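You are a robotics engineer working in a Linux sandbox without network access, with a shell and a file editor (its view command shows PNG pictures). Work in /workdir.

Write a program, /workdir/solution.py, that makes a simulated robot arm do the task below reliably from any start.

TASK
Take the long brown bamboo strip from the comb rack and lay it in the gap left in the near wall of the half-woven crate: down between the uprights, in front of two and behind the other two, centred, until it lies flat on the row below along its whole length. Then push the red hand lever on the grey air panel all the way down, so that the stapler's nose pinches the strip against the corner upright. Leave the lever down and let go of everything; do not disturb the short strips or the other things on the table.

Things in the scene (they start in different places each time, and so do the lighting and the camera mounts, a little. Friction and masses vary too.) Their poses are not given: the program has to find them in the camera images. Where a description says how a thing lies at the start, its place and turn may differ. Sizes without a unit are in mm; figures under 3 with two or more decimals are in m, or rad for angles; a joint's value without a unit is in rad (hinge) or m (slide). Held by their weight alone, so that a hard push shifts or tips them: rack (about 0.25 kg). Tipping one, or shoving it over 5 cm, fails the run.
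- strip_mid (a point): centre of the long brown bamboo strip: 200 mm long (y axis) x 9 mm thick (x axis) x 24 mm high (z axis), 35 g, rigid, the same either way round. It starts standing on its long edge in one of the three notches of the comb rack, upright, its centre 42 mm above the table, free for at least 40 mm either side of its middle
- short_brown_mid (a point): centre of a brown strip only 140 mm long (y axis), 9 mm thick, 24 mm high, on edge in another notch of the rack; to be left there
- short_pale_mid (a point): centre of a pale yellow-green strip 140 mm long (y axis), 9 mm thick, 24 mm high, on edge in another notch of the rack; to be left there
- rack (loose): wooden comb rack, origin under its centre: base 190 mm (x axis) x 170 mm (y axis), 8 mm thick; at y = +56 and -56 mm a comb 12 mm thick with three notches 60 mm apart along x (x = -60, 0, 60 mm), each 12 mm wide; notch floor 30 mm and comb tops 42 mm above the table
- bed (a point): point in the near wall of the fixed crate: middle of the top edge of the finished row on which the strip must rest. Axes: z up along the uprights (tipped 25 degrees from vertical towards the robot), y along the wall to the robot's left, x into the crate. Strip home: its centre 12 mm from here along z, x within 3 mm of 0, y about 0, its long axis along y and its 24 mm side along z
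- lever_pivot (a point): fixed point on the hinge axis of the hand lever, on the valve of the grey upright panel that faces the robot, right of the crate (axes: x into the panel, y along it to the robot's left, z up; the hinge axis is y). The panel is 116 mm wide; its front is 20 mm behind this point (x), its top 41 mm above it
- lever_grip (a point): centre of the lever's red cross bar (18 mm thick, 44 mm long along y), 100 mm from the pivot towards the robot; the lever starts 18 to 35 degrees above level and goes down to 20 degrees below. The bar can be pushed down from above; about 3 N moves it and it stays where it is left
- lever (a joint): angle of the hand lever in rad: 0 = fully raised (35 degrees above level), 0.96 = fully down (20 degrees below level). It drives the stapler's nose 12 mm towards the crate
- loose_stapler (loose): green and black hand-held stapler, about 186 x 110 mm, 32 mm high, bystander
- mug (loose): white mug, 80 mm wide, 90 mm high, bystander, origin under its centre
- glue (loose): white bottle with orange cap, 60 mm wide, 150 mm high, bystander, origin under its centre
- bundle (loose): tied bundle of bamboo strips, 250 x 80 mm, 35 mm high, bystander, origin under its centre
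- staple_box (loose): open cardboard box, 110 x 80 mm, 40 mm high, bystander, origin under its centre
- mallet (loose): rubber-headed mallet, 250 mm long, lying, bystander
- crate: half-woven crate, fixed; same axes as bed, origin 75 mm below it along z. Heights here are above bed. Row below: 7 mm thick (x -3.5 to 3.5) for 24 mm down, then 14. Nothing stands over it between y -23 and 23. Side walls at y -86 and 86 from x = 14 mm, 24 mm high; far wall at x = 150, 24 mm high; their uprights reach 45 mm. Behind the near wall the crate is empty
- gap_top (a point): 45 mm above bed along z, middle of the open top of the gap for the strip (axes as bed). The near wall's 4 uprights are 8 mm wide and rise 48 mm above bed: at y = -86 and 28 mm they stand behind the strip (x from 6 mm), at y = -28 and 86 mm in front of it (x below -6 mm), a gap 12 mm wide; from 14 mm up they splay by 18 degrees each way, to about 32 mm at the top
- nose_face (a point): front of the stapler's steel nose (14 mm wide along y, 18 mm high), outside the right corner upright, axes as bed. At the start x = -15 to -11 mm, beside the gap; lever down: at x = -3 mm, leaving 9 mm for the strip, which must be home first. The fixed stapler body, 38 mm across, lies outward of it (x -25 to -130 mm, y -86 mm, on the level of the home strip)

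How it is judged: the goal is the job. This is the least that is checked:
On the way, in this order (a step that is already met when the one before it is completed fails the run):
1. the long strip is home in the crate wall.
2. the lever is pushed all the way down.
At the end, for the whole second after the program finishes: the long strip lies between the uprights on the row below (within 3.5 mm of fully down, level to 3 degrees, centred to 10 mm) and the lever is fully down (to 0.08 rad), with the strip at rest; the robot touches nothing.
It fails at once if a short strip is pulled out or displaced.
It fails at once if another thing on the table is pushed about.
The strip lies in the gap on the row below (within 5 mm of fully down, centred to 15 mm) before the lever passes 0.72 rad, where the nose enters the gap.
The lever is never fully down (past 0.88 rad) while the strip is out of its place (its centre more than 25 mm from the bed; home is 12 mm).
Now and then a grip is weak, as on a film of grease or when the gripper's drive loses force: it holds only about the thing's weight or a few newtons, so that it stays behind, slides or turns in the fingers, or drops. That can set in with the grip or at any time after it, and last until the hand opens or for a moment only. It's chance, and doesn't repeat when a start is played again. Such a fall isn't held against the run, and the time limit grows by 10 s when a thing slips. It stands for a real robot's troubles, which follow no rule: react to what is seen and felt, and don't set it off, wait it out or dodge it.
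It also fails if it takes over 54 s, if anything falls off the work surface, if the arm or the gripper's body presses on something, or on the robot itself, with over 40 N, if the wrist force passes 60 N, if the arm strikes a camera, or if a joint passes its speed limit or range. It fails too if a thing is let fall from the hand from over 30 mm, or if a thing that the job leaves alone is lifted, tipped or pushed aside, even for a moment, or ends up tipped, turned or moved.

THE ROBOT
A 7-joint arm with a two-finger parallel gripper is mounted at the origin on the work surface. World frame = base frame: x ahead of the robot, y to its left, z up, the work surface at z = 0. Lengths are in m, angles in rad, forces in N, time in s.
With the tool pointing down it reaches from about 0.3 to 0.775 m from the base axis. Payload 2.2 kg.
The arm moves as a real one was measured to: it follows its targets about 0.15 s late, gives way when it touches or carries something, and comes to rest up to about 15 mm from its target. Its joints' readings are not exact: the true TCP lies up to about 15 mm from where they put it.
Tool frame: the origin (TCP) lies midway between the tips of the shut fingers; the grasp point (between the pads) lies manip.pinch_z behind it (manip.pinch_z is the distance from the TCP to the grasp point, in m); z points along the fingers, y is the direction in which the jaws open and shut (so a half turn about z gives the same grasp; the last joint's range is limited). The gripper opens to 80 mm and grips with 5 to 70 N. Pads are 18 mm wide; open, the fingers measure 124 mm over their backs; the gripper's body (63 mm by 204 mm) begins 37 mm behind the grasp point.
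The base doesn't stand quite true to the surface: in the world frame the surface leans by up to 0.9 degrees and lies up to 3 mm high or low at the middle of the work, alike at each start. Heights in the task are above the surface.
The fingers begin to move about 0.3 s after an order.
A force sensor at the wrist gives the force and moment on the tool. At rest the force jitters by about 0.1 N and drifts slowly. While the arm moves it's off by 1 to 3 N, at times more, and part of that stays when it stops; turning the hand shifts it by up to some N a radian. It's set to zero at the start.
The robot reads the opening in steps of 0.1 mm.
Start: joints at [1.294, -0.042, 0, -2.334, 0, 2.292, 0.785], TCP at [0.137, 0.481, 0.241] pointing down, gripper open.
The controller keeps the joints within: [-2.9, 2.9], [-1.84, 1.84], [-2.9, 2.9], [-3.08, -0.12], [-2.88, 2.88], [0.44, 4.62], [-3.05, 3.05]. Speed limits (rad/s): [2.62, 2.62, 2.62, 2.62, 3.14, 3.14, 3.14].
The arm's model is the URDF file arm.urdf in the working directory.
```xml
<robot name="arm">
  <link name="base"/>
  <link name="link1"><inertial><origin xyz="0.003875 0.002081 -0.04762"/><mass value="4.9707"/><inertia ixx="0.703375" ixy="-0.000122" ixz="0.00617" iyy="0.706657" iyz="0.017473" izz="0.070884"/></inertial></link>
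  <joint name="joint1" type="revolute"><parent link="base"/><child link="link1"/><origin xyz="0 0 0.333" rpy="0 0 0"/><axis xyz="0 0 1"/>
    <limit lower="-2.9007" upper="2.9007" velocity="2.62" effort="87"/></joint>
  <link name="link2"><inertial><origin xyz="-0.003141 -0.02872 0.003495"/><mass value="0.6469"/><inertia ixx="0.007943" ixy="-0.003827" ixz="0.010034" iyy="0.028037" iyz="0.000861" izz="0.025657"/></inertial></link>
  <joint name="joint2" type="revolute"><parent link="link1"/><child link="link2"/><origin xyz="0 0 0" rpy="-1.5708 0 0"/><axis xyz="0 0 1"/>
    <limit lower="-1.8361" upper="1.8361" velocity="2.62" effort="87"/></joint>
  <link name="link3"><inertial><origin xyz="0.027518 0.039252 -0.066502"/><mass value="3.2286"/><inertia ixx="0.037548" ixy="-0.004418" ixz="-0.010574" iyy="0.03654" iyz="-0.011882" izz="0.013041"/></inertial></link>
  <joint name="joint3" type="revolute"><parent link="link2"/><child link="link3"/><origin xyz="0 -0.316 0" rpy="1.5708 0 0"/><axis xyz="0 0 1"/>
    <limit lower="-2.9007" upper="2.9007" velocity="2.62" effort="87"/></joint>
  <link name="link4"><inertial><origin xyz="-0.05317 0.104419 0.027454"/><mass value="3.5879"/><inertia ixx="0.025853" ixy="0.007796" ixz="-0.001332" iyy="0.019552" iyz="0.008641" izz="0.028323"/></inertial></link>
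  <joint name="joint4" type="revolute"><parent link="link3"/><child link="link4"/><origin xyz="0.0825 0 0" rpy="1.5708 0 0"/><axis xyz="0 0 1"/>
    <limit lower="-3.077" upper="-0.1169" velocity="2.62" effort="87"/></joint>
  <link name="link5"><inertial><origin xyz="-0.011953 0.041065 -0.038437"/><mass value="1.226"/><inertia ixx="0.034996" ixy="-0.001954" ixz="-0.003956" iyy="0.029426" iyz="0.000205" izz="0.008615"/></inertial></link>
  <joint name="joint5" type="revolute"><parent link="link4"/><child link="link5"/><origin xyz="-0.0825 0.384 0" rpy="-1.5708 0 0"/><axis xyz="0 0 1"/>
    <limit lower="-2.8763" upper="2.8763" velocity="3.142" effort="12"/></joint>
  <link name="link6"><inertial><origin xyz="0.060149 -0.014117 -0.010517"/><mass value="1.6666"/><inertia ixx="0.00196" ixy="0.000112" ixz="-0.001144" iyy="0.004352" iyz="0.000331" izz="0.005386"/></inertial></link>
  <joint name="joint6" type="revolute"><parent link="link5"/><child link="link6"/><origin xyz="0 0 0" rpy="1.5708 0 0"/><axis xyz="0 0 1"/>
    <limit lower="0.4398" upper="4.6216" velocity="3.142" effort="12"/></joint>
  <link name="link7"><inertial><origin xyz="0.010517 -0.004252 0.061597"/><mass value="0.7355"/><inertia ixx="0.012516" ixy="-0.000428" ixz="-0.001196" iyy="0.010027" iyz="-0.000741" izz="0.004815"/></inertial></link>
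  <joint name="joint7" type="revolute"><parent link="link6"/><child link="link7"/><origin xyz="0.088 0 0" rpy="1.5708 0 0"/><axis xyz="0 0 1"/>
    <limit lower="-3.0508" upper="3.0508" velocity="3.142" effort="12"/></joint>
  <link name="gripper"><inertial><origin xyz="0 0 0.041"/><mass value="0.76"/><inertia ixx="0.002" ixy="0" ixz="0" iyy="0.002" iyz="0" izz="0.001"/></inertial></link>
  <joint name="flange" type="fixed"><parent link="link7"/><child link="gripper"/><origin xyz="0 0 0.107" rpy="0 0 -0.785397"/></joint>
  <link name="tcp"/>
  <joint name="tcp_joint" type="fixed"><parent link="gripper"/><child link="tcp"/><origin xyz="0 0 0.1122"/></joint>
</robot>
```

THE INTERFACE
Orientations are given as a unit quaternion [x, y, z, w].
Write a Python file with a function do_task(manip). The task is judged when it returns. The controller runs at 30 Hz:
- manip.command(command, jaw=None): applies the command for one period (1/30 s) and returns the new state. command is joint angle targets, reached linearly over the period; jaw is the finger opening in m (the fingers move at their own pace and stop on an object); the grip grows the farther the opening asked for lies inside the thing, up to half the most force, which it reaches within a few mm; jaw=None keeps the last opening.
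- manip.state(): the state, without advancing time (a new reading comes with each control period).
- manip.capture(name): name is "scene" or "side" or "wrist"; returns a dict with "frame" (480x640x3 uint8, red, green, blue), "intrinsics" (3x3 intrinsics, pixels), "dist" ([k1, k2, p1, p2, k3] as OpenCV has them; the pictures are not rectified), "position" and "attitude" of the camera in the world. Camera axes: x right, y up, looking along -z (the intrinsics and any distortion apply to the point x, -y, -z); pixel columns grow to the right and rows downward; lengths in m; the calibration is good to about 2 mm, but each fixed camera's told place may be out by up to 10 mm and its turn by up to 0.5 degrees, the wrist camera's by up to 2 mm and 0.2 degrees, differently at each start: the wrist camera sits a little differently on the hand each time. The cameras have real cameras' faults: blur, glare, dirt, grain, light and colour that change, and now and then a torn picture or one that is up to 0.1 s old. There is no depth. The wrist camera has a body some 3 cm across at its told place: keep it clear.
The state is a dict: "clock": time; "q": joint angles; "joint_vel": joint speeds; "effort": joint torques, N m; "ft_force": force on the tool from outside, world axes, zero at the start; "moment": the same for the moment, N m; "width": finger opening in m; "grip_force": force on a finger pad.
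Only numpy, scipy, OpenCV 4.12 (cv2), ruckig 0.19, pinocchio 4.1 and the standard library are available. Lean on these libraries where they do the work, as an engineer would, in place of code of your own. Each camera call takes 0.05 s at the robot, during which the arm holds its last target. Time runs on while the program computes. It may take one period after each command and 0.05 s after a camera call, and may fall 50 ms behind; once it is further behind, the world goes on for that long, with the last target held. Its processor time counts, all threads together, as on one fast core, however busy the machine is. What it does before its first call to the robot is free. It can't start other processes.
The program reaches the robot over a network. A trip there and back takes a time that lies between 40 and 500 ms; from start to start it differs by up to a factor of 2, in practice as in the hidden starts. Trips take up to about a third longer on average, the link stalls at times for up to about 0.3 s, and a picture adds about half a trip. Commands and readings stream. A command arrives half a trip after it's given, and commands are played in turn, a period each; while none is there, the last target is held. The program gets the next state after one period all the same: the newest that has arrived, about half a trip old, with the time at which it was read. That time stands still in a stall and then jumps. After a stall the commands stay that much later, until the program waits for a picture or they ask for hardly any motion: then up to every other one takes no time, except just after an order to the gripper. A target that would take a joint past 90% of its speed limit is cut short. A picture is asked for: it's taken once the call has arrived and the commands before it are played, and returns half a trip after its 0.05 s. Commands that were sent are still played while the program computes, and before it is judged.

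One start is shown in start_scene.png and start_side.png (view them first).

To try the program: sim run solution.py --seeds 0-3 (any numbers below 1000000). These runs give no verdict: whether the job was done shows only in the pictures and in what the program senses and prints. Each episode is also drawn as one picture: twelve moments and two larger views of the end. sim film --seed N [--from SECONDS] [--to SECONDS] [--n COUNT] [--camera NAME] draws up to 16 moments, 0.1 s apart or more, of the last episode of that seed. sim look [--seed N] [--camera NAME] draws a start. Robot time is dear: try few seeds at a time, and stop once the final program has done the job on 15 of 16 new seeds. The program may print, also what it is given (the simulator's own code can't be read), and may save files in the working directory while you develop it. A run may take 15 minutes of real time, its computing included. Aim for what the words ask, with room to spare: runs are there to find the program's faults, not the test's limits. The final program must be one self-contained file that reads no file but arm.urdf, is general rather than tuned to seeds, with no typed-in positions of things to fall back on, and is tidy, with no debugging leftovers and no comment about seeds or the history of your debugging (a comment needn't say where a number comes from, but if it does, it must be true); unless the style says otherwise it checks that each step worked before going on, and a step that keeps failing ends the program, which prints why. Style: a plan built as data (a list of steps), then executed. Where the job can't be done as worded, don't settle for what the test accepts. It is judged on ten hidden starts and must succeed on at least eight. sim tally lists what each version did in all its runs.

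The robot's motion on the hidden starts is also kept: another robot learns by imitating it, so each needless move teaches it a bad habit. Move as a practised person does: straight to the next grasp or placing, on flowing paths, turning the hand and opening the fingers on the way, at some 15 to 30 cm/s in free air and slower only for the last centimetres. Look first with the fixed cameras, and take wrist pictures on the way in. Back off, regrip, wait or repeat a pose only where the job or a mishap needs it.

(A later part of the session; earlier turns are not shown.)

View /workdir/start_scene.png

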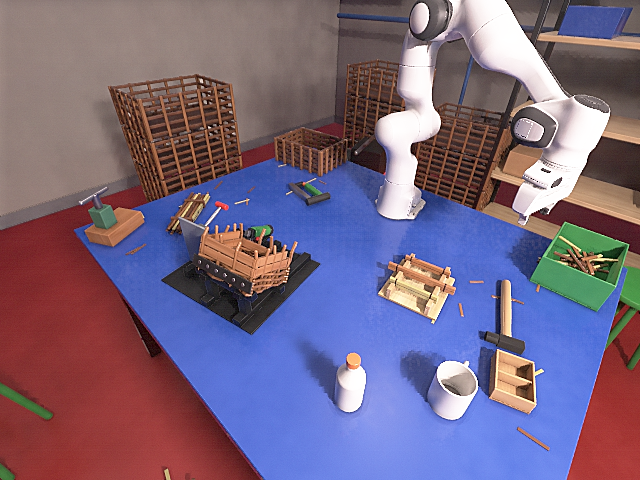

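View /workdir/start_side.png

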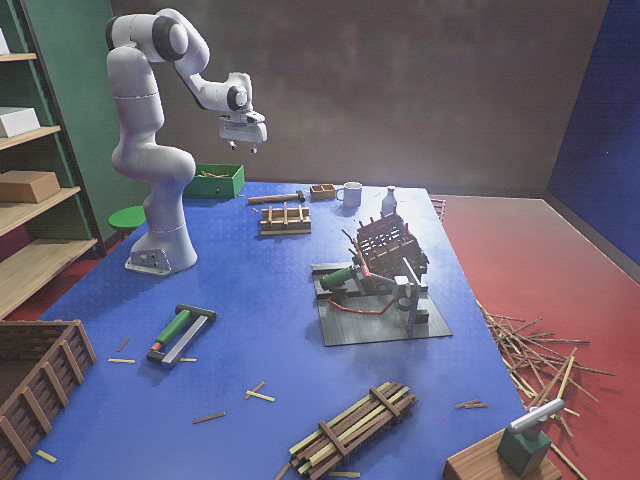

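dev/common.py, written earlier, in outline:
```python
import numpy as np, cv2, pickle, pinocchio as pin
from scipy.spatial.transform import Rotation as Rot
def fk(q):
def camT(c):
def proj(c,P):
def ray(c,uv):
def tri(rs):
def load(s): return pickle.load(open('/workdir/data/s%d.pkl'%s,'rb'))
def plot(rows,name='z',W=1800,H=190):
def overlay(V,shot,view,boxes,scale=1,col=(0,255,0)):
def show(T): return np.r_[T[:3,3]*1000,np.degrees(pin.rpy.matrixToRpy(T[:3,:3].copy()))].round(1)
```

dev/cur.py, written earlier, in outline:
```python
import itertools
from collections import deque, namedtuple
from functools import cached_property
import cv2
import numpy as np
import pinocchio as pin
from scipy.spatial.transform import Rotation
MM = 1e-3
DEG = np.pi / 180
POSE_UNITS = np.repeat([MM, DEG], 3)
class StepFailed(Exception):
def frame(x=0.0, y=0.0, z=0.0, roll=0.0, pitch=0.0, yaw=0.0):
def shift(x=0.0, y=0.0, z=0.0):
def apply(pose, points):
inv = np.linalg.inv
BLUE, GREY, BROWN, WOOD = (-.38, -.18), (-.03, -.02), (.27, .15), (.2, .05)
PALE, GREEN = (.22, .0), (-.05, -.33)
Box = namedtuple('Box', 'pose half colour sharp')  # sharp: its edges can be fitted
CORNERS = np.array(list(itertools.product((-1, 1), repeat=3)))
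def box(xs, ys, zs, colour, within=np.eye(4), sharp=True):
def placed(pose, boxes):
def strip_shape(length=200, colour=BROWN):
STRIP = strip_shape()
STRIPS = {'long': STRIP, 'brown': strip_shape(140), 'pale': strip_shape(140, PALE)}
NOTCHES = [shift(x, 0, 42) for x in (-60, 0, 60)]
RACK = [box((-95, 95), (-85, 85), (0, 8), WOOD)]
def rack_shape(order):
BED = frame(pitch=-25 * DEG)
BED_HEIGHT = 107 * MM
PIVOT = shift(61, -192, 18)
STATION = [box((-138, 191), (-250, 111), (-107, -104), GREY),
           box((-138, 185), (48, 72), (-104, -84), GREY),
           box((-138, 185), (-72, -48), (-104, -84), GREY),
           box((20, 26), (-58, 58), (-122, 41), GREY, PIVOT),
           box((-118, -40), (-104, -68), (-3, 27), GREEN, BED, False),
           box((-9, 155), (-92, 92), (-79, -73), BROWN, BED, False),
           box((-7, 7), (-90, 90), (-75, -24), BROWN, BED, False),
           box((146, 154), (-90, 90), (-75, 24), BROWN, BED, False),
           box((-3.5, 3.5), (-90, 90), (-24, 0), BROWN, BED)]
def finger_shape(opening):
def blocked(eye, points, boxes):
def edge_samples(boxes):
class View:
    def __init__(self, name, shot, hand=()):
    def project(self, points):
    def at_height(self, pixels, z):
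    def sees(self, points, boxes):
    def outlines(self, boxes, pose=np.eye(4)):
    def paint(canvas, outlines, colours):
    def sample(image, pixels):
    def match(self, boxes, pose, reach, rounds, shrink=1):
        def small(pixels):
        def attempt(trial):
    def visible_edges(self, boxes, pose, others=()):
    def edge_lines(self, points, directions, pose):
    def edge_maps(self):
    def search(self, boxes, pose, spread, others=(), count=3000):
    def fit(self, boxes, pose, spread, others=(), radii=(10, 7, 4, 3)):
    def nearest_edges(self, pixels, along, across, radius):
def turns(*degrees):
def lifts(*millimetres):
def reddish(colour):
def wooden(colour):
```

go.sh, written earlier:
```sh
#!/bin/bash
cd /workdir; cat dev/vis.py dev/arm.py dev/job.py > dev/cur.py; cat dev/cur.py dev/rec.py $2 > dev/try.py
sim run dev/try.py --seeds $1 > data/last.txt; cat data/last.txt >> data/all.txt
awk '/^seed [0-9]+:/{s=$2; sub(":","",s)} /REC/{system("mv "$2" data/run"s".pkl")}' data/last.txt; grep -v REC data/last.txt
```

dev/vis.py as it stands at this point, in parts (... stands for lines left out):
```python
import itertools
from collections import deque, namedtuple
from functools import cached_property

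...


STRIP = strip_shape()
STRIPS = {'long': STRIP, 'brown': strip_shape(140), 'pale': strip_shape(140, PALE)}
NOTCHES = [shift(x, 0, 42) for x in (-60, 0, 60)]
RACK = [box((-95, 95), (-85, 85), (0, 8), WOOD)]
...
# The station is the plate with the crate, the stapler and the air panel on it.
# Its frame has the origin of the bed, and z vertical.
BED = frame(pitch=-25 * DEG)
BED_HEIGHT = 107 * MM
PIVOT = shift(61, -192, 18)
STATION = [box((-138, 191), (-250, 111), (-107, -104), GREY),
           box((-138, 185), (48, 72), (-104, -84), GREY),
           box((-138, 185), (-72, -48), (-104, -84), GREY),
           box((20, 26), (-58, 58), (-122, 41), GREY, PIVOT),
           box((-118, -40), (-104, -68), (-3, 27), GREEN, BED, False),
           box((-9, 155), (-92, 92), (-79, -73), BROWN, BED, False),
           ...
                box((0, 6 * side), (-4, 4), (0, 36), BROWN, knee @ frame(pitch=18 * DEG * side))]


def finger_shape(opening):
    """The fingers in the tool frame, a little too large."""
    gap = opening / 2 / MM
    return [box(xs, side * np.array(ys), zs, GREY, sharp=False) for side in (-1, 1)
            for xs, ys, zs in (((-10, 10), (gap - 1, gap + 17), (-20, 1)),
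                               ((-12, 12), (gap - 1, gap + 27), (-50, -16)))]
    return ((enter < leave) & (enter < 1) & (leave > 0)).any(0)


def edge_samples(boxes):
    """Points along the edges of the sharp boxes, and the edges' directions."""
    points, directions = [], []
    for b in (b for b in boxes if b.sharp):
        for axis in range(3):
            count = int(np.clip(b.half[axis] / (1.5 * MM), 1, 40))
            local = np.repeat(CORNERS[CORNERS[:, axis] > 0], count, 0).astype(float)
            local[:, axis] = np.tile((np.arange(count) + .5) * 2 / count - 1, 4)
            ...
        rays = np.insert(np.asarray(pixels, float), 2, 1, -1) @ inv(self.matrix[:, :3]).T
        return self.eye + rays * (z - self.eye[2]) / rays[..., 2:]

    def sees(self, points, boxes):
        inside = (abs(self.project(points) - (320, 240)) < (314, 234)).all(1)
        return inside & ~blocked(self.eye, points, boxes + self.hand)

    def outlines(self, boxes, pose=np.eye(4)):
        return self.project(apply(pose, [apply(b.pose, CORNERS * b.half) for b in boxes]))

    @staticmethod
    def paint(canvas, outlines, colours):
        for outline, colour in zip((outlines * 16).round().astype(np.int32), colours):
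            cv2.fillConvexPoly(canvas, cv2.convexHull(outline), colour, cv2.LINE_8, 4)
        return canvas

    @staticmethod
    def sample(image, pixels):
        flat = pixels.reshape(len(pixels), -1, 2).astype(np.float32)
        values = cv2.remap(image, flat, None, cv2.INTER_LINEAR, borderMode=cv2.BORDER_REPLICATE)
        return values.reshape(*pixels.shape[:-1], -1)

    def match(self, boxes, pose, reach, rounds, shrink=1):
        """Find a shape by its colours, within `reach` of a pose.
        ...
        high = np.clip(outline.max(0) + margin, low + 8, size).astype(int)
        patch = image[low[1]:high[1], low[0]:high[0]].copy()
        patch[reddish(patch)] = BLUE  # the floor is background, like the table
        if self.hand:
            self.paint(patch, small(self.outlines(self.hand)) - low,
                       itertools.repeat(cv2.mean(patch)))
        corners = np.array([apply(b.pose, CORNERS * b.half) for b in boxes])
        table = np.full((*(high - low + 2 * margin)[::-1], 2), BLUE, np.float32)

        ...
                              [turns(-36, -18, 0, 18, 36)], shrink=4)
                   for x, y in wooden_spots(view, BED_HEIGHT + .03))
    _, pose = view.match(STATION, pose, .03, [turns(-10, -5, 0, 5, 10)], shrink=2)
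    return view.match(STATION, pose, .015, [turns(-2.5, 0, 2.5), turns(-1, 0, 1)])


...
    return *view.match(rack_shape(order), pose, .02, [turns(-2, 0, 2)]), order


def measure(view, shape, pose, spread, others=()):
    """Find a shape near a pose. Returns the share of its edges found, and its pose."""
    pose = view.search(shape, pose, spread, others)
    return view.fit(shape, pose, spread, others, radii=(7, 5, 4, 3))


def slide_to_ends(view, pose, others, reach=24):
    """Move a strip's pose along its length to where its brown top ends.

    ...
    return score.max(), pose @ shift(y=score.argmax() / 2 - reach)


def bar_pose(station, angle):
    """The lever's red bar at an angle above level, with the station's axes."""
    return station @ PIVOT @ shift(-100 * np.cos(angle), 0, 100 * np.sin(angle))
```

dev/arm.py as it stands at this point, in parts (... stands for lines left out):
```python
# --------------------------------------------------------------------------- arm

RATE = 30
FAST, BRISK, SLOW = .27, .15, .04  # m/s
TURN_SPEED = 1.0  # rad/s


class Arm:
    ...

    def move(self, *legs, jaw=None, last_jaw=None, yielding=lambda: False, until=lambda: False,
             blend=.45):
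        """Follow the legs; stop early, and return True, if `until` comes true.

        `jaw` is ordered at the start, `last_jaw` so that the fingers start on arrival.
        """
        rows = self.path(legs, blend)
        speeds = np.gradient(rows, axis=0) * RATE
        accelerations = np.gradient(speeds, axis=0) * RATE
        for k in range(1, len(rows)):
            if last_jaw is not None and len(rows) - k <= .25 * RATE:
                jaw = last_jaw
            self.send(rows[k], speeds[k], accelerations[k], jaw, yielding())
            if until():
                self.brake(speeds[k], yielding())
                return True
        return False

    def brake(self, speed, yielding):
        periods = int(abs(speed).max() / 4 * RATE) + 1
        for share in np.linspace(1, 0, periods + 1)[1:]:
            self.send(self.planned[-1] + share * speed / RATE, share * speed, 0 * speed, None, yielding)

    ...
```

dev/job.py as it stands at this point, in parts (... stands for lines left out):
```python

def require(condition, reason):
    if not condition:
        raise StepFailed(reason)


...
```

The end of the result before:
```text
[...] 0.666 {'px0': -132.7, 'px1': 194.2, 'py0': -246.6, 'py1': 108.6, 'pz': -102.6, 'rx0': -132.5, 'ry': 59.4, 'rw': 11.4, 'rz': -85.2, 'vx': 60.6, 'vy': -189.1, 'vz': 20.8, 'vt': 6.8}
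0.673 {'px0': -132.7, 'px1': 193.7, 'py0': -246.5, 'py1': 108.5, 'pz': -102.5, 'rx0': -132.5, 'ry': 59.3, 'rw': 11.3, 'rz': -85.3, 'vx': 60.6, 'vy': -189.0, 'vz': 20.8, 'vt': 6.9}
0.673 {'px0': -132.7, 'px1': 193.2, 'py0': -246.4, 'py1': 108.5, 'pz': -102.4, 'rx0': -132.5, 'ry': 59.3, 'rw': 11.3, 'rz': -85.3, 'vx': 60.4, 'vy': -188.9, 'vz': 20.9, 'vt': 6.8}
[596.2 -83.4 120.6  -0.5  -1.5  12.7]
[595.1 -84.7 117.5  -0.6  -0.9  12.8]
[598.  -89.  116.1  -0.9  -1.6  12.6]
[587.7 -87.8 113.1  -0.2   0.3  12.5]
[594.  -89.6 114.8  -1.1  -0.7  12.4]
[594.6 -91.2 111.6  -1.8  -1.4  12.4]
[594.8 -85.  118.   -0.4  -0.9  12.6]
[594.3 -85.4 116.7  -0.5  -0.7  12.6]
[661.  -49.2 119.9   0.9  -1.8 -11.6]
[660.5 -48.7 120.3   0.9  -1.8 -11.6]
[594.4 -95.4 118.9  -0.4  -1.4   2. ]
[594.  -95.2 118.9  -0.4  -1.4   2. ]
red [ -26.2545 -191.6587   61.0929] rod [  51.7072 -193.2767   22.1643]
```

```bash
cd /workdir/dev; python3 - <<'E'
s=open('vis.py').read()
s=s.replace("BED_HEIGHT = 107","BED_HEIGHT = 105").replace("shift(61, -192, 18)","shift(60.5, -189.5, 20.7)").replace("box((-138, 191), (-250, 111), (-107, -104)","box((-132.6, 193.5), (-246.5, 108.5), (-104.5, -102.5)").replace("box((-138, 185), (48, 72), (-104, -84)","box((-132.6, 188), (48, 70.6), (-102.5, -85.3)").replace("box((-138, 185), (-72, -48), (-104, -84)","box((-132.6, 188), (-70.6, -48), (-102.5, -85.3)").replace("box((20, 26), (-58, 58), (-122, 41)","box((20, 26.8), (-58, 58), (-123, 41)")
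open('vis.py','w').write(s)
E
cat > t9.py <<'E'
from common import *
import vis as V
ims=[]
for s in range(20):
    d=load(s);v=V.View('scene',d['scene']);b,R,o=V.spot_rack(v);N=R@V.NOTCHES[o.index('long')]
    im=overlay(V,d['scene'],v,[]);row=[]
    for z in (.145,.09):
        x,y=np.meshgrid(np.arange(-.15,.35,.0025),np.arange(-.2,.35,.0025));t=v.sample(im,v.project(V.apply(N,np.dstack([x,y,0*x+z])))).copy()
        P=lambda a,b:(int((a+.15)/.0025),int((b+.2)/.0025));cv2.rectangle(t,P(-.102,-.032),P(.102,.032),(0,255,0));cv2.circle(t,P(-.017,.081),7,(0,255,0));cv2.putText(t,'%d %d'%(s,o.index('long')),(2,14),0,.5,(0,255,255));row.append(t)
    ims.append(np.hstack(row))
montage(ims,4)
E
python3 t9.py
```

View /workdir/pics/z.png

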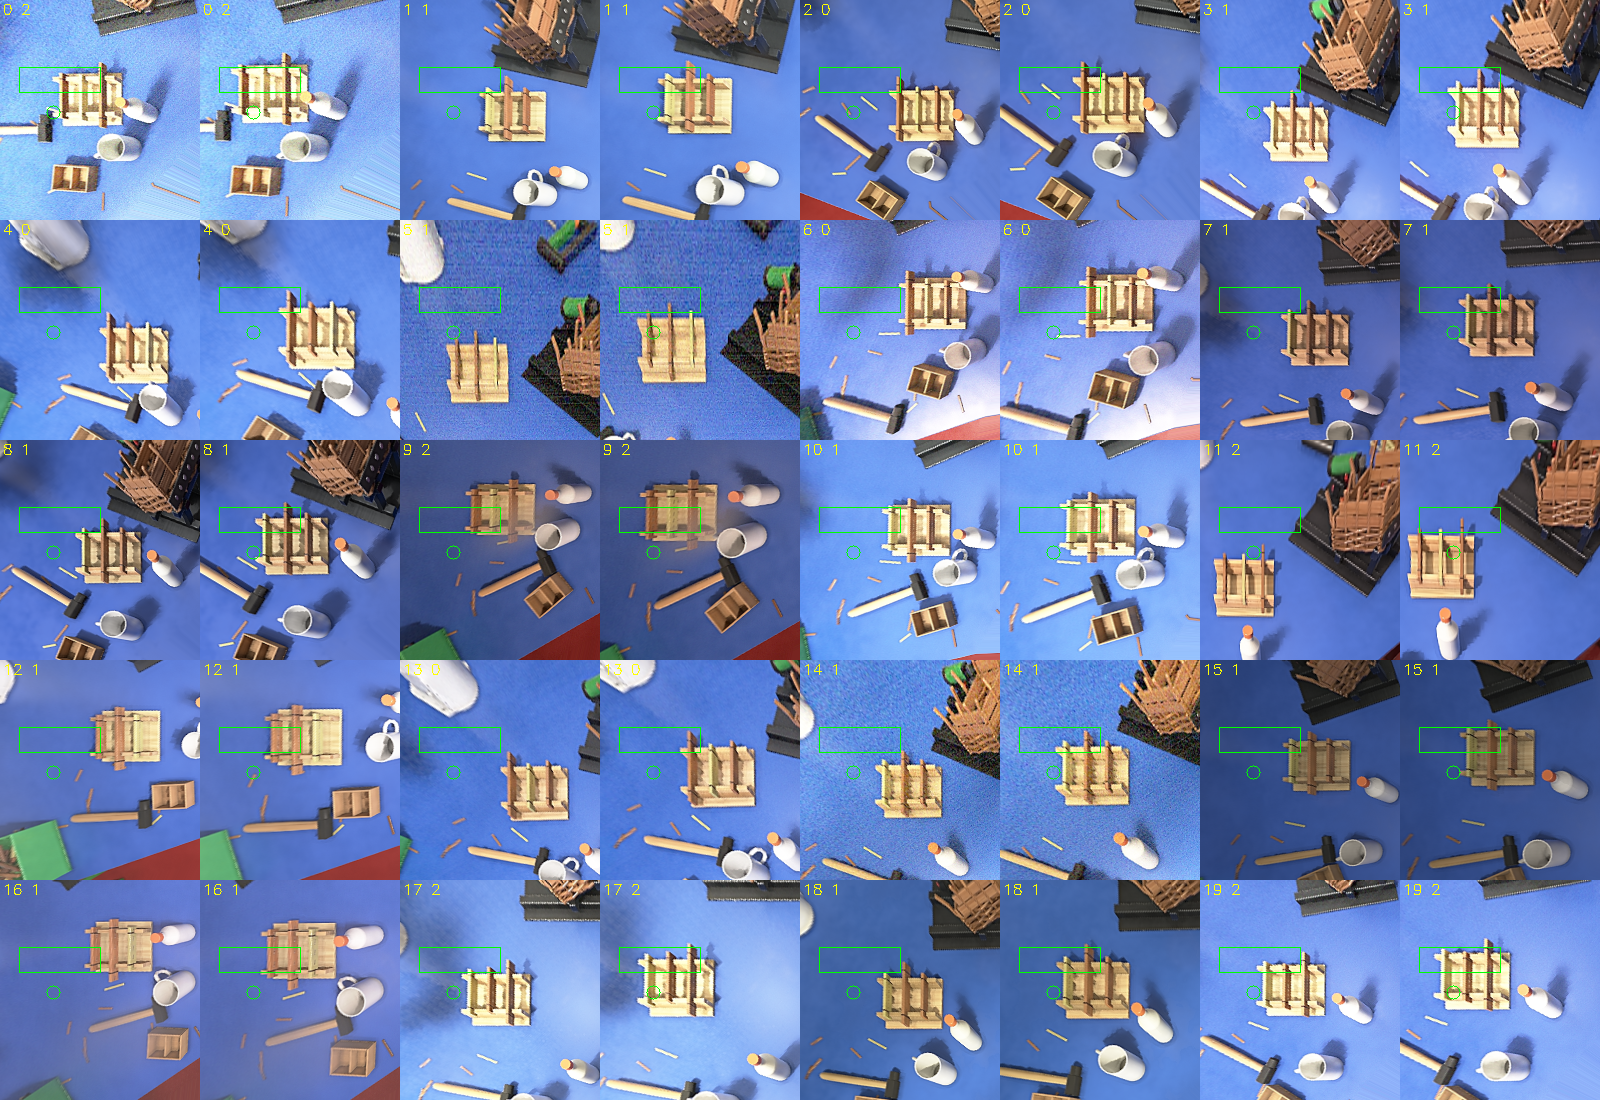

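```bash
cd /workdir/dev; python3 - <<'E'
s=open('vis.py').read()
s=s.replace("STRIPS = {","FLAT_STRIP = [box((-12, 12), (-100, 100), (-4.5, 4.5), BROWN)]\nSTRIPS = {")
s=s.replace("def finger_shape(",'''def drum(radius, zs):
    """A white upright cylinder, roughly."""
    return [box((-radius, radius), (-radius * .4, radius * .4), zs, GREY, frame(yaw=a * DEG), False)
            for a in (0, 45, 90, 135)]


BOTTLE = drum(30, (0, 108)) + drum(18, (108, 150))
MUG = drum(45, (0, 90))
PALM = [box((-31.5, 31.5), (-102, 102), (-112, -46), GREY),
        box((63, 99), (-35, 1), (-110, -74), GREY)]  # the gripper's body and the camera


def finger_shape(''')
s=s.replace('''"""The fingers in the tool frame, a little too large."""''','''"""The fingers in the tool frame."""''').replace("zs, GREY, sharp=False) for side","zs, GREY) for side")
s=s.replace("def edge_samples(",'''def clearance(points, boxes):
    """The least distance from the points to the boxes; negative inside one."""
    beyond = np.array([abs(apply(inv(b.pose), points)) - b.half for b in boxes])
    return (np.linalg.norm(np.maximum(beyond, 0), axis=2) + np.minimum(beyond.max(2), 0)).min()


def edge_samples(''').replace("def edge_samples(boxes):","def edge_samples(boxes, spacing=3 * MM):").replace("b.half[axis] / (1.5 * MM)","2 * b.half[axis] / spacing")
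s=s.replace('''        if self.hand:
            self.paint(patch, small(self.outlines(self.hand)) - low,
                       itertools.repeat(cv2.mean(patch)))
''','')
s=s.replace("    return view.match(STATION, pose, .015, [turns(-2.5, 0, 2.5), turns(-1, 0, 1)])","    score, pose = view.match(STATION, pose, .015, [turns(-2.5, 0, 2.5), turns(-1, 0, 1)])\n    return score, view.fit(STATION, pose, (5, 5, .1, .3, .3, 2), radii=(3, 2))[1]")
s=s.replace("def measure(",'''def spot_tall_things(view, rack):
    """The bottle and the mug, if they stand near the rack, as boxes in the rack's frame."""
    grid = np.mgrid[-.27:.27:.005, -.27:.27:.005, 0:1].reshape(3, -1).T
    grid = grid[np.linalg.norm(grid, axis=1) > .13]
    feet = apply(rack, grid)
    sideways = np.cross(feet - view.eye, (0, 0, 1))
    sideways /= np.linalg.norm(sideways, axis=1, keepdims=True)
    table = np.median(view.sample(view.light, view.project(feet)))
    white = np.float32((abs(view.colour[..., 0] + .02) < .12) & (view.light > table - .1))
    orange = np.clip(view.colour[..., 1] * 5, 0, 1)

    def share(mask, offsets, heights):
        return np.mean([view.sample(mask, view.project(feet + (s * sideways + (0, 0, z)) * MM))[:, 0]
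                        for s in offsets for z in heights], 0)

    things = []
    score = (share(white, (-20, 0, 20), (15, 50, 90)) + share(orange, (-9, 0, 9), (135, 145, 155))
             - share(white, (-42, 42), (30, 80)) / 2)
    if score.max() > 1.15:
        things += placed(frame(*grid[score.argmax()]), BOTTLE)
        view.paint(white, view.outlines(things, rack), itertools.repeat(0))
    score = share(white, (-30, 0, 30), (5, 35, 65, 95)) - share(white, (-55, 55), (20, 70)) / 2
    if score.max() > .7:
        things += placed(frame(*grid[score > score.max() - .01][0]), MUG)
    return things


def measure(''')
a=s.index("def slide_to_ends");b=s.index("def bar_pose")
s=s[:a]+'''def top_line(pose, along):
    """Points on the middle of a standing strip's top, at millimetres along it."""
    return apply(pose, np.stack([0 * along, along, 0 * along + 12], 1) * MM)


def standing_strip(view, pose, spread, others, reach=24):
    """Find the long strip on edge near a pose, up to `reach` mm along its length from it.

    Returns how sure the find is (0 to 1), and the pose.
    """
    points = top_line(pose, np.arange(-106 - reach, 106.1 + reach, .5))
    colour = view.sample(view.colour, view.project(points))
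    brown = np.where(reddish(colour) & (colour[:, 1] > .22), -.1, np.clip(colour.sum(1), -.3, .4))
    brown[~view.sees(points, others)] = np.nan
    taper = np.arange(1, 13) / 78
    rise = np.correlate(brown, np.r_[-taper, 0, taper[::-1]], 'valid')
    ends = np.nan_to_num([rise[:-400], -rise[400:]], nan=.04)  # a hidden end is no objection
    clarity = np.sqrt(np.maximum(ends, .002).prod(0))
    pose = pose @ shift(y=clarity.argmax() / 2 - reach)
    share, pose = view.fit(STRIP, pose, spread, others, radii=(7, 5, 4, 3))
    return share * np.tanh(clarity.max() / .08), pose


def brown_streaks(view, known, tints, count=3):
    """End pixels of the longest brown streaks that the known shapes do not explain.

    `tints` are the red - green contrasts of the rack and of the strip in this light.
    """
    brown = np.interp(view.colour[..., 1], (tints[0] - .07, *tints), (0, .35, 1)).astype(np.float32)
    unsure = [b for b in known if b.colour == BROWN] + view.hand
    hidden = view.paint(np.zeros((480, 640), np.uint8), view.outlines(unsure), itertools.repeat(1))
    hidden = cv2.dilate(hidden, np.ones((7, 7))) > 0
    brown[hidden] = np.minimum(brown[hidden], .4)
    centre = view.at_height((320, 240), .02)
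    x, y = np.meshgrid(*[np.arange(-.3, .3, .003)] * 2)
    ground = centre + np.dstack([x, y, 0 * x])
    pixels = view.project(ground)
    plan = view.sample(brown, pixels)[..., 0] * view.contains(pixels)

    headings = np.arange(0, 180, 4) * DEG
    u, v = np.meshgrid(*[np.arange(-90, 91, 3)] * 2)
    scores = []
    for a in headings:
        within, aside = abs(u * np.cos(a) + v * np.sin(a)) < 85, abs(v * np.cos(a) - u * np.sin(a))
        core, flanks = within & (aside < 8), within & (abs(aside - 22) < 5)
        scores.append(cv2.filter2D(plan, -1, core / core.sum() - flanks / flanks.sum()))
    score, heading = np.max(scores, 0), headings[np.argmax(scores, 0)]

    along, aside = np.meshgrid(np.arange(-200, 201), np.arange(-19, 20))
    band = np.dstack([along, aside, 0 * along]) * MM
    for _ in range(count):
        at = np.unravel_index(score.argmax(), score.shape)
        if score[at] < .2:
            return
        score[np.linalg.norm(ground - ground[at], axis=2) < .06] = 0
        line = frame(*ground[at], yaw=heading[at])
        pixels = view.project(apply(line, band))
        values = view.sample(brown, pixels)[..., 0] * view.contains(pixels)
        total = np.cumsum(np.sort(values[9:-9], 0)[-6:].mean(0) - .6)
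        last = np.argmax(total - np.minimum.accumulate(total))
        first = np.argmin(total[:last + 1])
        if last - first > 120:
            span = np.s_[:, first:last]
            slant = np.polyfit(along[span].ravel(), aside[span].ravel(), 1, w=values[span].ravel() ** 2)
            yield view.project(apply(line, [np.array((s, np.polyval(slant, s), 0)) * MM
                                            for s in along[0, [first, last]] + .5]))


def fallen_strip(view, known, tints):
    """Find the long strip however it lies. Returns a score, the pose and whether it lies flat."""
    found = [(0.0, None, None)]
    for ends in brown_streaks(view, known, tints):
        rays = view.at_height(ends, view.eye[2] - 1) - view.eye
        for ratio in np.geomspace(.6, 1 / .6, 15):
            span = rays[1] / ratio ** .5 - rays[0] * ratio ** .5
            depth = .2 / np.linalg.norm(span)
            middle = view.eye + depth * (rays[0] * ratio ** .5 + span / 2)
            axis = span / np.linalg.norm(span) * np.sign(span[1] + .3 * span[0])
            if not -.015 < middle[2] - .1 * abs(axis[2]) < .17 or abs(axis[2]) > .75:
                continue
            pose = frame(*middle, roll=np.arcsin(axis[2]), yaw=np.arctan2(-axis[0], axis[1]))
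            for flat, shape in enumerate((STRIP, FLAT_STRIP)):
                share, fitted = view.fit(shape, pose @ frame(z=-shape[0].half[2]),
                                         (4, 3, 5, 4, 3, 2), known, radii=(8, 5, 3))
                found.append((share - .15 * abs(fitted[2, 1]), fitted, bool(flat)))
    return best(found)


'''+s[b:]
s=s.replace('''    def sees(self, points, boxes):
        inside = (abs(self.project(points) - (320, 240)) < (314, 234)).all(1)
        return inside & ~blocked(self.eye, points, boxes + self.hand)
''','''    @staticmethod
    def contains(pixels):
        return (abs(pixels - (320, 240)) < (314, 234)).all(-1)

    def sees(self, points, boxes):
        return self.contains(self.project(points)) & ~blocked(self.eye, points, boxes + self.hand)
''')
open('vis.py','w').write(s)
s=open('arm.py').read()
s=s.replace("<= .25 * RATE","<= .37 * RATE").replace("TURN_SPEED = 1.0  # rad/s","TURN_SPEED = 1.0  # rad/s\nKNOCK = 28  # N: more than any step of the job needs")
s=s.replace('''        for k in range(1, len(rows)):
''','''        limit = max(KNOCK, np.linalg.norm(self.force) + 8)
        for k in range(1, len(rows)):
''').replace('''                return True
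        return False

    def brake''','''                return True
            if np.linalg.norm(self.force) > limit:
                self.send(np.array(self.state['q']), np.zeros(7), np.zeros(7), None, True)
                raise StepFailed('the hand ran into something')
        return False

    def brake''')
open('arm.py','w').write(s)
E
cat > job.py <<'E'


# --------------------------------------------------------------------------- job

DOWN = frame(roll=np.pi, yaw=np.pi / 2)  # tool on a thing: jaws along its x, camera over its +y
GRIP = shift(z=-3.5) @ DOWN  # tool on the strip's centre
HOME = BED @ shift(z=12)
LEVER_DOWN = -20 * DEG
ROUGH, CLOSE = (18, 18, 11, 2, 2, 2.5), (4, 4, 4, .8, .8, .8)  # spreads, in mm and degrees

# How the strip is handled, by the way it lies: its width in the jaws, the tool's pose for a
# look at the gap, and its own poses above the gap and at release, all in the station's frame.
Handling = namedtuple('Handling', 'shape width outlook entry release')
ON_EDGE = Handling(STRIP, 9 * MM, BED @ shift(20, 10, 100) @ DOWN, HOME @ shift(z=50), HOME)
# A strip that fell flat cannot be stood up by the hand alone. It is set aslant between
# the splayed uprights, which turn it upright as it slides down.
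ASLANT = BED @ shift(-2, 0, 38) @ frame(pitch=35 * DEG)
FLAT = Handling(FLAT_STRIP, 24 * MM, ASLANT @ shift(40, 10, 85) @ DOWN, shift(z=72) @ ASLANT, ASLANT)


def require(condition, reason):
    if not condition:
        raise StepFailed(reason)


def lean_of(pose):
    """The rotation that tips the vertical onto a pose's z axis."""
    return pin.exp3(np.cross((0, 0, 1), pose[:3, 2]))


def level_distance(a, b):
    return np.linalg.norm((a - b)[:2, 3])


def raised(pose, height):
    return frame(z=max(0, height - pose[2, 3])) @ pose


class Job:
    """What is known about the scene, and the steps that act on it."""

    def __init__(self, manip):
        self.arm = Arm(manip)
        self.station = self.rack = self.order = self.tall_things = self.lever = None
        self.tints = None  # of the rack and the strip, once the wrist camera has seen them
        self.strip, self.handling, self.grip = None, ON_EDGE, GRIP
        self.strip_moved = self.strip_home = False

    @property
    def notch(self):
        return self.rack @ NOTCHES[self.order.index('long')]

    def surroundings(self):
        """Everything known but the long strip."""
        short = [b for b in rack_shape(self.order) if b.half[1] < .09]
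        return placed(self.station, STATION) + placed(self.rack, short)

    def as_reached(self, pose, ground):
        """A pose seen from the hand, moved to where the joint readings will put it on arrival.

        Most of the lean seen in a thing on the table (`ground`) is an error in the hand's
        attitude, which displaces what is seen in proportion to its distance.
        """
        away = (pose - self.arm.pose)[:3, 3]
        return frame(*.7 * (lean_of(ground).T @ away - away)) @ pose

    def strip_lost(self):
        return self.arm.opening < self.handling.width - 4 * MM

    def go_and_look(self, pose, jaw):
        """Take a wrist picture from a pose; on a long way there, pass above the crate."""
        here, legs = self.arm.target, [pose]
        if self.strip_moved and level_distance(here, pose) > .07:
            out = here @ shift(z=-50) if here[2, 3] < .17 else here
            legs = [out, raised(out, .23), raised(pose, .23), pose]
        self.arm.move(*[(leg, FAST) for leg in legs], jaw=jaw)
        if self.arm.opening < jaw - 8 * MM:
            self.arm.hold(1, until=lambda: self.arm.opening > jaw - 8 * MM)
        return self.arm.look('wrist')

    # ----- finding things

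    def survey(self):
        view = self.arm.look('scene')
        score, self.station = spot_station(view)
        require(score > .62, 'the crate is not to be seen')
        score, self.rack, self.order = spot_rack(view)
        require(score > .62, 'the rack is not to be seen')
        self.lever, miss = spot_lever(view, self.station)
        DBG('survey', score, self.lever / DEG, miss / MM, self.station, self.rack, self.order)
        require(miss < 15 * MM, 'the red lever is not to be seen')
        self.tall_things = spot_tall_things(view, self.rack)

    def find_strip(self):
        """Look where the strip should be: in the rack, or around where the hand last had it."""
        if not self.strip_moved:
            require(self.look_in_rack(), 'the long strip is not to be seen in the rack')
            return
        last = self.arm.pose
        if level_distance(last, self.notch) < .05 and self.look_in_rack():
            return
        if level_distance(last, self.station) < .09 and self.look_in_gap():
            return
        require(any(self.look_around(place) for place in (last, self.rack, self.station @ shift(-90))),
                'the long strip is nowhere to be seen')

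    def look_in_rack(self):
        view = self.go_and_look(self.notch @ shift(10, 15, 120) @ DOWN, 56 * MM)
        share, rack = measure(view, rack_shape(self.order), self.rack, ROUGH)
        DBG('rack', share, rack)
        require(share > .42, 'the rack is not clear in the wrist picture')
        if self.tints is None:  # the readings' errors in height and lean are much alike at the crate
            self.station = pin.SE3(lean_of(rack) @ lean_of(self.station).T @ self.station[:3, :3],
                                   np.r_[self.station[:2, 3], BED_HEIGHT + rack[2, 3]]).homogeneous
        self.rack = rack
        score, strip, slot = best(
            (*standing_strip(view, rack @ notch, (1.5, 1.5, .1, .05, 2, 1), placed(rack, RACK)), k)
            for k, notch in enumerate(NOTCHES))
        DBG('strip', score, slot, inv(rack @ NOTCHES[slot]) @ strip)
        if score < .5:
            return False
        if self.order[slot] != 'long':
            swap = {'long': self.order[slot], self.order[slot]: 'long'}
            self.order = tuple(swap.get(name, name) for name in self.order)
            raise StepFailed('the long strip is in another notch than it seemed')
        lines = top_line(rack @ shift(30, 0, -4), np.arange(-30, 30)), top_line(strip, np.arange(-50, 50))
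        self.tints = [np.median(view.sample(view.colour, view.project(line))[:, 1]) for line in lines]
        self.strip, self.handling = self.as_reached(strip, rack), ON_EDGE
        return True

    def look_in_gap(self):
        view = self.go_and_look(self.station @ BED @ shift(0, 6, 110) @ DOWN, 44 * MM)
        share, station = measure(view, STATION, self.station, ROUGH if self.strip is not None else CLOSE,
                                 placed(self.station @ HOME, STRIP))
        require(share > .42, 'the crate is not clear in the wrist picture')
        self.station = self.as_reached(station, station)
        home, around, spread = station @ HOME, placed(station, STATION), (2, 2, 3, 2, 5, 1)
        score, strip = standing_strip(view, home, spread, around)
        off = inv(home) @ strip
        DBG('home', share, score, off)
        self.strip_home = (score > .55 and (abs(off[:3, 3]) < np.array([3.5, 7, 3]) * MM).all()
                           and abs(off[2, 1]) < 2.5 * DEG)
        if not self.strip_home:
            score, strip = best(standing_strip(view, home @ shift(x, 0, z) @ frame(pitch=tip * DEG),
                                               spread, around, reach=80)
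                                for x, z, tip in ((0, 0, 0), (-1, 8, -15), (-2, 15, -30), (0, 21, -55)))
            DBG('in gap', score, inv(home) @ strip)
            self.strip, self.handling = self.as_reached(strip, station), ON_EDGE
        return score > .55

    def look_around(self, place):
        """Look down on a place from high up, then closely at the strip if it is there."""
        outlook = frame(place[0, 3], place[1, 3] + .05, .27) @ DOWN
        for _ in range(2):
            view = self.go_and_look(outlook, 70 * MM)
            for name, shape in (('rack', RACK), ('station', STATION)):
                if view.contains(view.project(getattr(self, name)[:3, 3])):
                    share, pose = measure(view, shape, getattr(self, name), (10, 10, 5, 1, 1, 2))
                    DBG(name, share, pose)
                    if share > .45:
                        setattr(self, name, pose)
            score, strip, flat = fallen_strip(view, self.surroundings(), self.tints)
            DBG('fallen', score, strip, flat)
            if score < .45:
                return False
            outlook = raised(strip @ shift(10, 20, 125), .15) @ DOWN
            while clearance(self.hand_points(outlook, 70 * MM), self.surroundings()) < .02:
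                outlook = shift(z=15) @ outlook
        ground = min(self.rack, self.station, key=lambda pose: level_distance(pose, strip))
        self.strip, self.handling = self.as_reached(strip, ground), FLAT if flat else ON_EDGE
        return True

    # ----- moving the strip

    @staticmethod
    def hand_points(pose, opening):
        return apply(pose, edge_samples(PALM + finger_shape(opening), 8 * MM)[0])

    def choose_grasp(self, opening):
        """Tool pose and grip: mid-strip and square, unless something stands in the way."""
        height = self.strip[2, 3]
        near = [b for b in self.surroundings() if apply(b.pose, CORNERS * b.half)[:, 2].max() > height]
        tall = placed(self.rack, self.tall_things)
        options = []
        for tip, along in itertools.product((0, -6, 6, -12, 12), (0, -5, 5, -10, 10)):
            grip = shift(y=along) @ GRIP
            pose = self.strip @ shift(z=-6) @ frame(pitch=tip * DEG) @ shift(z=6) @ grip
            points = self.hand_points(pose, opening)
            room = min(clearance(points, near) + 8 * MM, clearance(points, tall) if tall else 1)
            options.append((room, pose, grip))
            if room > 12 * MM:
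                break
        room, pose, grip = best(options)
        DBG('grasp', room / MM, inv(self.strip) @ pose @ inv(GRIP))
        require(room > 0, 'there is no room for the hand around the strip')
        return pose, grip

    def grasp(self):
        arm, width = self.arm, self.handling.width
        opening = width + 18 * MM
        pose, self.grip = self.choose_grasp(opening)
        self.strip_moved = True
        approach = (pose @ shift(z=-50), FAST), (pose @ shift(z=-12), BRISK)
        if self.handling is FLAT:  # feel for what the strip lies on, and grip just above that
            free = arm.force
            arm.move((pose @ shift(z=-90), BRISK), *approach, (pose @ shift(z=4), CREEP), jaw=opening,
                     yielding=lambda: (inv(pose) @ arm.pose)[2, 3] > -8 * MM,
                     until=lambda: (arm.force - free)[2] > 5)
            arm.move((arm.pose @ shift(z=-.7), SLOW), jaw=width - 7 * MM, blend=.2)
        else:
            arm.move(*approach, (pose, SLOW), jaw=opening, last_jaw=width - 7 * MM)
        firm = arm.hold(1, until=lambda: arm.state['grip_force'] > 15 and arm.opening < width + 3 * MM)
        DBG('grasped', inv(pose) @ arm.pose, arm.opening / MM, arm.state['grip_force'], arm.force)
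        require(abs(arm.opening - width) < 3 * MM, 'the fingers did not close on the strip')
        require(firm, 'the grip is weak')

    def carry(self):
        arm, bed = self.arm, self.station @ BED
        here, outlook = arm.target, self.station @ self.handling.outlook
        clear = here @ shift(z=-45)
        # Be above the crate's uprights before the strip's leading end gets there.
        start, end = (apply(inv(bed), pose[:3, 3])[1] for pose in (clear, outlook))
        share = np.clip((start - .24) / max(start - end, .01), .05, .9)
        via = pin.SE3.Interpolate(pin.SE3(clear), pin.SE3(outlook), share).homogeneous
        via[2, 3] += max(0, .095 - apply(inv(bed), via[:3, 3])[2]) / bed[2, 2]
        lost = arm.move((here @ shift(z=-12), .1), (clear, FAST), (raised(via, bed[2, 3] + .07), FAST),
                        (outlook, FAST), until=self.strip_lost)
        require(not lost, 'the strip slipped out of the fingers')

    def sight_gap(self):
        view = self.arm.look('wrist')
        held = placed(self.arm.pose @ inv(self.grip), self.handling.shape)
        share, station = measure(view, STATION, self.station, ROUGH, held)
        DBG('gap', share, station)
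        require(share > .47, 'the crate is not clear in the wrist picture')
        self.station, self.strip = self.as_reached(station, station), None

    def lower(self):
        """Down between the uprights until the strip is felt to land."""
        arm, free = self.arm, self.arm.force
        entry, goal = (self.station @ pose @ self.grip
                       for pose in (self.handling.entry, self.handling.release))
        up = (entry - goal)[:3, 3] / np.linalg.norm((entry - goal)[:3, 3])

        def height():
            return (arm.pose - goal)[:3, 3] @ up

        def landed():
            return (arm.force - free) @ up > (4.5 if height() < 10 * MM else 14)

        arm.move((entry, BRISK), (shift(*15 * up) @ goal, .11), (shift(*-4 * up) @ goal, SLOW),
                 yielding=lambda: height() < 20 * MM, until=lambda: landed() or self.strip_lost())
        DBG('seat', DOWN @ inv(goal) @ arm.pose @ DOWN, (arm.force - free) @ (self.station @ BED)[:3, :3])
        require(not self.strip_lost(), 'the strip slipped out of the fingers')
        if height() > 18 * MM:
            arm.move((entry, BRISK), (self.station @ self.handling.outlook, BRISK))
            raise Snagged('the strip caught on an upright')

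    def release(self):
        arm, held = self.arm, self.arm.opening
        arm.move((arm.pose, SLOW), jaw=44 * MM, yielding=lambda: True, blend=.2)
        require(arm.hold(1.5, until=lambda: arm.opening > min(held + 5 * MM, 40 * MM)),
                'the fingers did not open')

    def inspect(self):
        self.look_in_gap()
        require(self.strip_home, 'the strip does not lie home')

    # ----- the lever

    def on_bar(self, angle, above=0):
        """Fingertips on top of the bar, the hand leaning away from the panel."""
        return (bar_pose(self.station, angle) @ shift(z=above) @ frame(pitch=-12 * DEG)
                @ shift(z=9) @ DOWN)

    def press(self):
        arm, free, end = self.arm, self.arm.force, self.on_bar(LEVER_DOWN)

        def left():
            return (arm.pose - end)[2, 3]

        arc = np.arange(self.lever - 4 * DEG, LEVER_DOWN + 6 * DEG, -2 * DEG)
        stopped = arm.move(
            (self.on_bar(self.lever, 40), FAST), (self.on_bar(self.lever, 10), BRISK),
            (self.on_bar(self.lever), SLOW), (self.on_bar(self.lever - 2 * DEG), SLOW),
            *[(self.on_bar(angle), .12) for angle in arc], (end, CREEP),
            (self.on_bar(LEVER_DOWN, -20), CREEP), jaw=2 * MM, yielding=lambda: True,
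            until=lambda: left() < 8 * MM and (arm.force - free)[2] > 9)
        DBG('lever', stopped, (arm.pose - end)[:3, 3] / MM, arm.force - free)
        arm.move((self.on_bar(LEVER_DOWN, 65), BRISK))
        require(stopped, "the lever's end stop was not felt")

    def confirm(self):
        view = self.arm.look('wrist')
        share, station = measure(view, STATION, self.station, CLOSE)
        angle, miss = spot_lever(view, station)
        DBG('end', share, inv(self.station) @ station, angle / DEG, miss / MM)
        require(miss < 15 * MM, 'the red lever is not to be seen')
        self.lever = max(angle, LEVER_DOWN)
        require(angle < LEVER_DOWN + 4.5 * DEG, 'the lever is not fully down')


# --------------------------------------------------------------------------- plan

# back_to: the step to go on from after a failure. for_strip: not needed once the strip is home.
Step = namedtuple('Step', 'name action back_to for_strip')
PLAN = [
    Step('survey the table', Job.survey, 'survey the table', False),
    Step('find the strip', Job.find_strip, 'find the strip', True),
    Step('grasp the strip', Job.grasp, 'find the strip', True),
    Step('carry it to the crate', Job.carry, 'find the strip', True),
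    Step('sight the gap', Job.sight_gap, 'sight the gap', True),
    Step('lower it into the gap', Job.lower, 'sight the gap', True),
    Step('let go', Job.release, 'let go', True),
    Step('see that it is home', Job.inspect, 'find the strip', True),
    Step('push the lever down', Job.press, 'see that the lever is down', False),
    Step('see that the lever is down', Job.confirm, 'push the lever down', False),
]
TRIES = 3


def do_task(manip):
    job, names, failures, at = Job(manip), [step.name for step in PLAN], Counter(), 0
    while at < len(PLAN):
        step = PLAN[at]
        try:
            if not (step.for_strip and job.strip_home):
                step.action(job)
            at += 1
        except StepFailed as reason:
            failures[step.name] += 1
            if failures[step.name] == TRIES:
                print(f'Giving up: "{step.name}" failed {TRIES} times: {reason}.')
                return
            print(f'"{step.name}" failed: {reason}. Going on from "{step.back_to}".')
            at = names.index(step.back_to)
    print('Done: the strip is home and the lever is down.')
E
python3 - <<'E'
s=open('job.py').read()
s=s.replace('''        require(not self.strip_lost(), 'the strip slipped out of the fingers')
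        if height() > 18 * MM:''','''        if self.strip_lost():
            print('The strip slipped out of the fingers over the gap.')
        elif height() > 18 * MM:''').replace("raise Snagged","raise StepFailed")
s=s.replace("ROUGH if self.strip is not None else CLOSE,","self.station_spread,").replace("self.station, self.strip = self.as_reached(station, station), None","self.station, self.station_spread = self.as_reached(station, station), CLOSE").replace("        self.tints = None  #","        self.station_spread = ROUGH\n        self.tints = None  #")
s=s.replace('''        last = self.arm.pose
''','''        if self.arm.opening < 30 * MM:
            self.release()
        last = self.arm.pose
''')
open('job.py','w').write(s)
E
sed -i 's/from collections import deque/from collections import Counter, deque/' vis.py; sed -i 's/^FAST, BRISK, SLOW = .27, .15, .04/FAST, BRISK, SLOW, CREEP = .27, .15, .04, .025/' arm.py
cat > dbg.py <<'E'


def DBG(*a):
    def f(x):
        if isinstance(x, np.ndarray) and x.shape == (4, 4):
            return np.r_[x[:3,3]*1000,np.degrees(pin.rpy.matrixToRpy(x[:3,:3].copy()))].round(1).tolist()
        if isinstance(x, np.ndarray): return x.round(1).tolist()
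        return round(float(x), 2) if isinstance(x, (float, np.floating)) else x
    print(*map(f, a))
E
sed -i 's#dev/job.py > dev/cur.py#dev/job.py dev/dbg.py > dev/cur.py#; s#grep -v REC data/last.txt#grep -vE "REC|printed:" data/last.txt | sed "s/peaks.*limit)//"#' go.sh; cat vis.py arm.py job.py dbg.py > cur.py
cat > t9.py <<'E'
from common import *
import cur as V,time
ims=[]
for s in range(20):
    d=load(s);v=V.View('scene',d['scene']);j=V.Job.__new__(V.Job);b,j.rack,j.order=V.spot_rack(v);_,j.station=V.spot_station(v);t=time.process_time();j.tall_things=V.spot_tall_things(v,j.rack);j.strip=j.notch;t1=time.process_time()
    j.choose_grasp(.027);print(s,len(j.tall_things),np.round(V.spot_lever(v,j.station),4),round(t1-t,3),round(time.process_time()-t1,3))
    im=overlay(V,d['scene'],v,[])
    if j.tall_things:
      for o in v.outlines(j.tall_things,j.rack):cv2.polylines(im,[cv2.convexHull(o.astype(np.int32))],True,(0,200,0))
    ims.append(im[230:470,270:570])
montage(ims,5)
E
python3 t9.py | paste - -
```

View /workdir/pics/z.png

```text
grasp 1.73 [-1.2, -10.0, -0.1, 0.0, -12.0, 0.0]	0 12 [0.5236 0.0016] 0.013 0.038
grasp 23.01 [0.0, 0.0, -0.0, 0.0, 0.0, 0.0]	1 12 [0.4102 0.0026] 0.013 0.004
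grasp 23.01 [0.0, -0.0, -0.0, 0.0, 0.0, 0.0]	2 12 [0.3578 0.0028] 0.013 0.004
grasp 23.01 [-0.0, -0.0, -0.0, 0.0, 0.0, 0.0]	3 8 [0.48   0.0002] 0.013 0.005
grasp 23.01 [-0.0, -0.0, -0.0, 0.0, 0.0, 0.0]	4 8 [0.6196 0.0022] 0.013 0.004
grasp 23.01 [0.0, 0.0, -0.0, -0.0, -0.0, 0.0]	5 0 [0.3927 0.0018] 0.013 0.006
grasp 23.01 [-0.0, -0.0, -0.0, 0.0, 0.0, 0.0]	6 12 [0.384  0.0004] 0.013 0.006
grasp 23.01 [0.0, -0.0, -0.0, 0.0, -0.0, 0.0]	7 8 [0.4189 0.0009] 0.013 0.005
grasp 23.01 [0.0, -0.0, -0.0, -0.0, -0.0, 0.0]	8 12 [0.5236 0.0006] 0.013 0.005
grasp 23.01 [0.0, 0.0, -0.0, -0.0, -0.0, 0.0]	9 12 [0.3491 0.0023] 0.012 0.005
grasp 23.01 [0.0, -0.0, -0.0, 0.0, 0.0, 0.0]	10 12 [0.4538 0.0004] 0.013 0.005
grasp 23.01 [0.0, -0.0, -0.0, 0.0, -0.0, 0.0]	11 8 [0.3927 0.0006] 0.012 0.005
grasp 23.01 [0.0, -0.0, -0.0, 0.0, 0.0, 0.0]	12 4 [0.3229 0.0011] 0.013 0.005
grasp 23.01 [-0.0, -0.0, -0.0, 0.0, 0.0, 0.0]	13 8 [0.5934 0.0004] 0.012 0.005
grasp 23.01 [0.0, 0.0, -0.0, -0.0, -0.0, 0.0]	14 8 [0.3752 0.0016] 0.012 0.006
grasp 23.01 [0.0, 0.0, -0.0, -0.0, -0.0, 0.0]	15 8 [0.384  0.0023] 0.013 0.004
grasp 23.01 [0.0, -0.0, -0.0, 0.0, 0.0, 0.0]	16 12 [0.3578 0.0021] 0.013 0.004
grasp 23.01 [0.0, -0.0, -0.0, 0.0, -0.0, 0.0]	17 0 [0.5672 0.0026] 0.013 0.004
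grasp 23.01 [0.0, -0.0, -0.0, 0.0, 0.0, 0.0]	18 12 [0.3578 0.0028] 0.013 0.004
grasp 23.01 [-0.0, -0.0, -0.0, 0.0, 0.0, 0.0]	19 12 [0.4538 0.0006] 0.012 0.005
```

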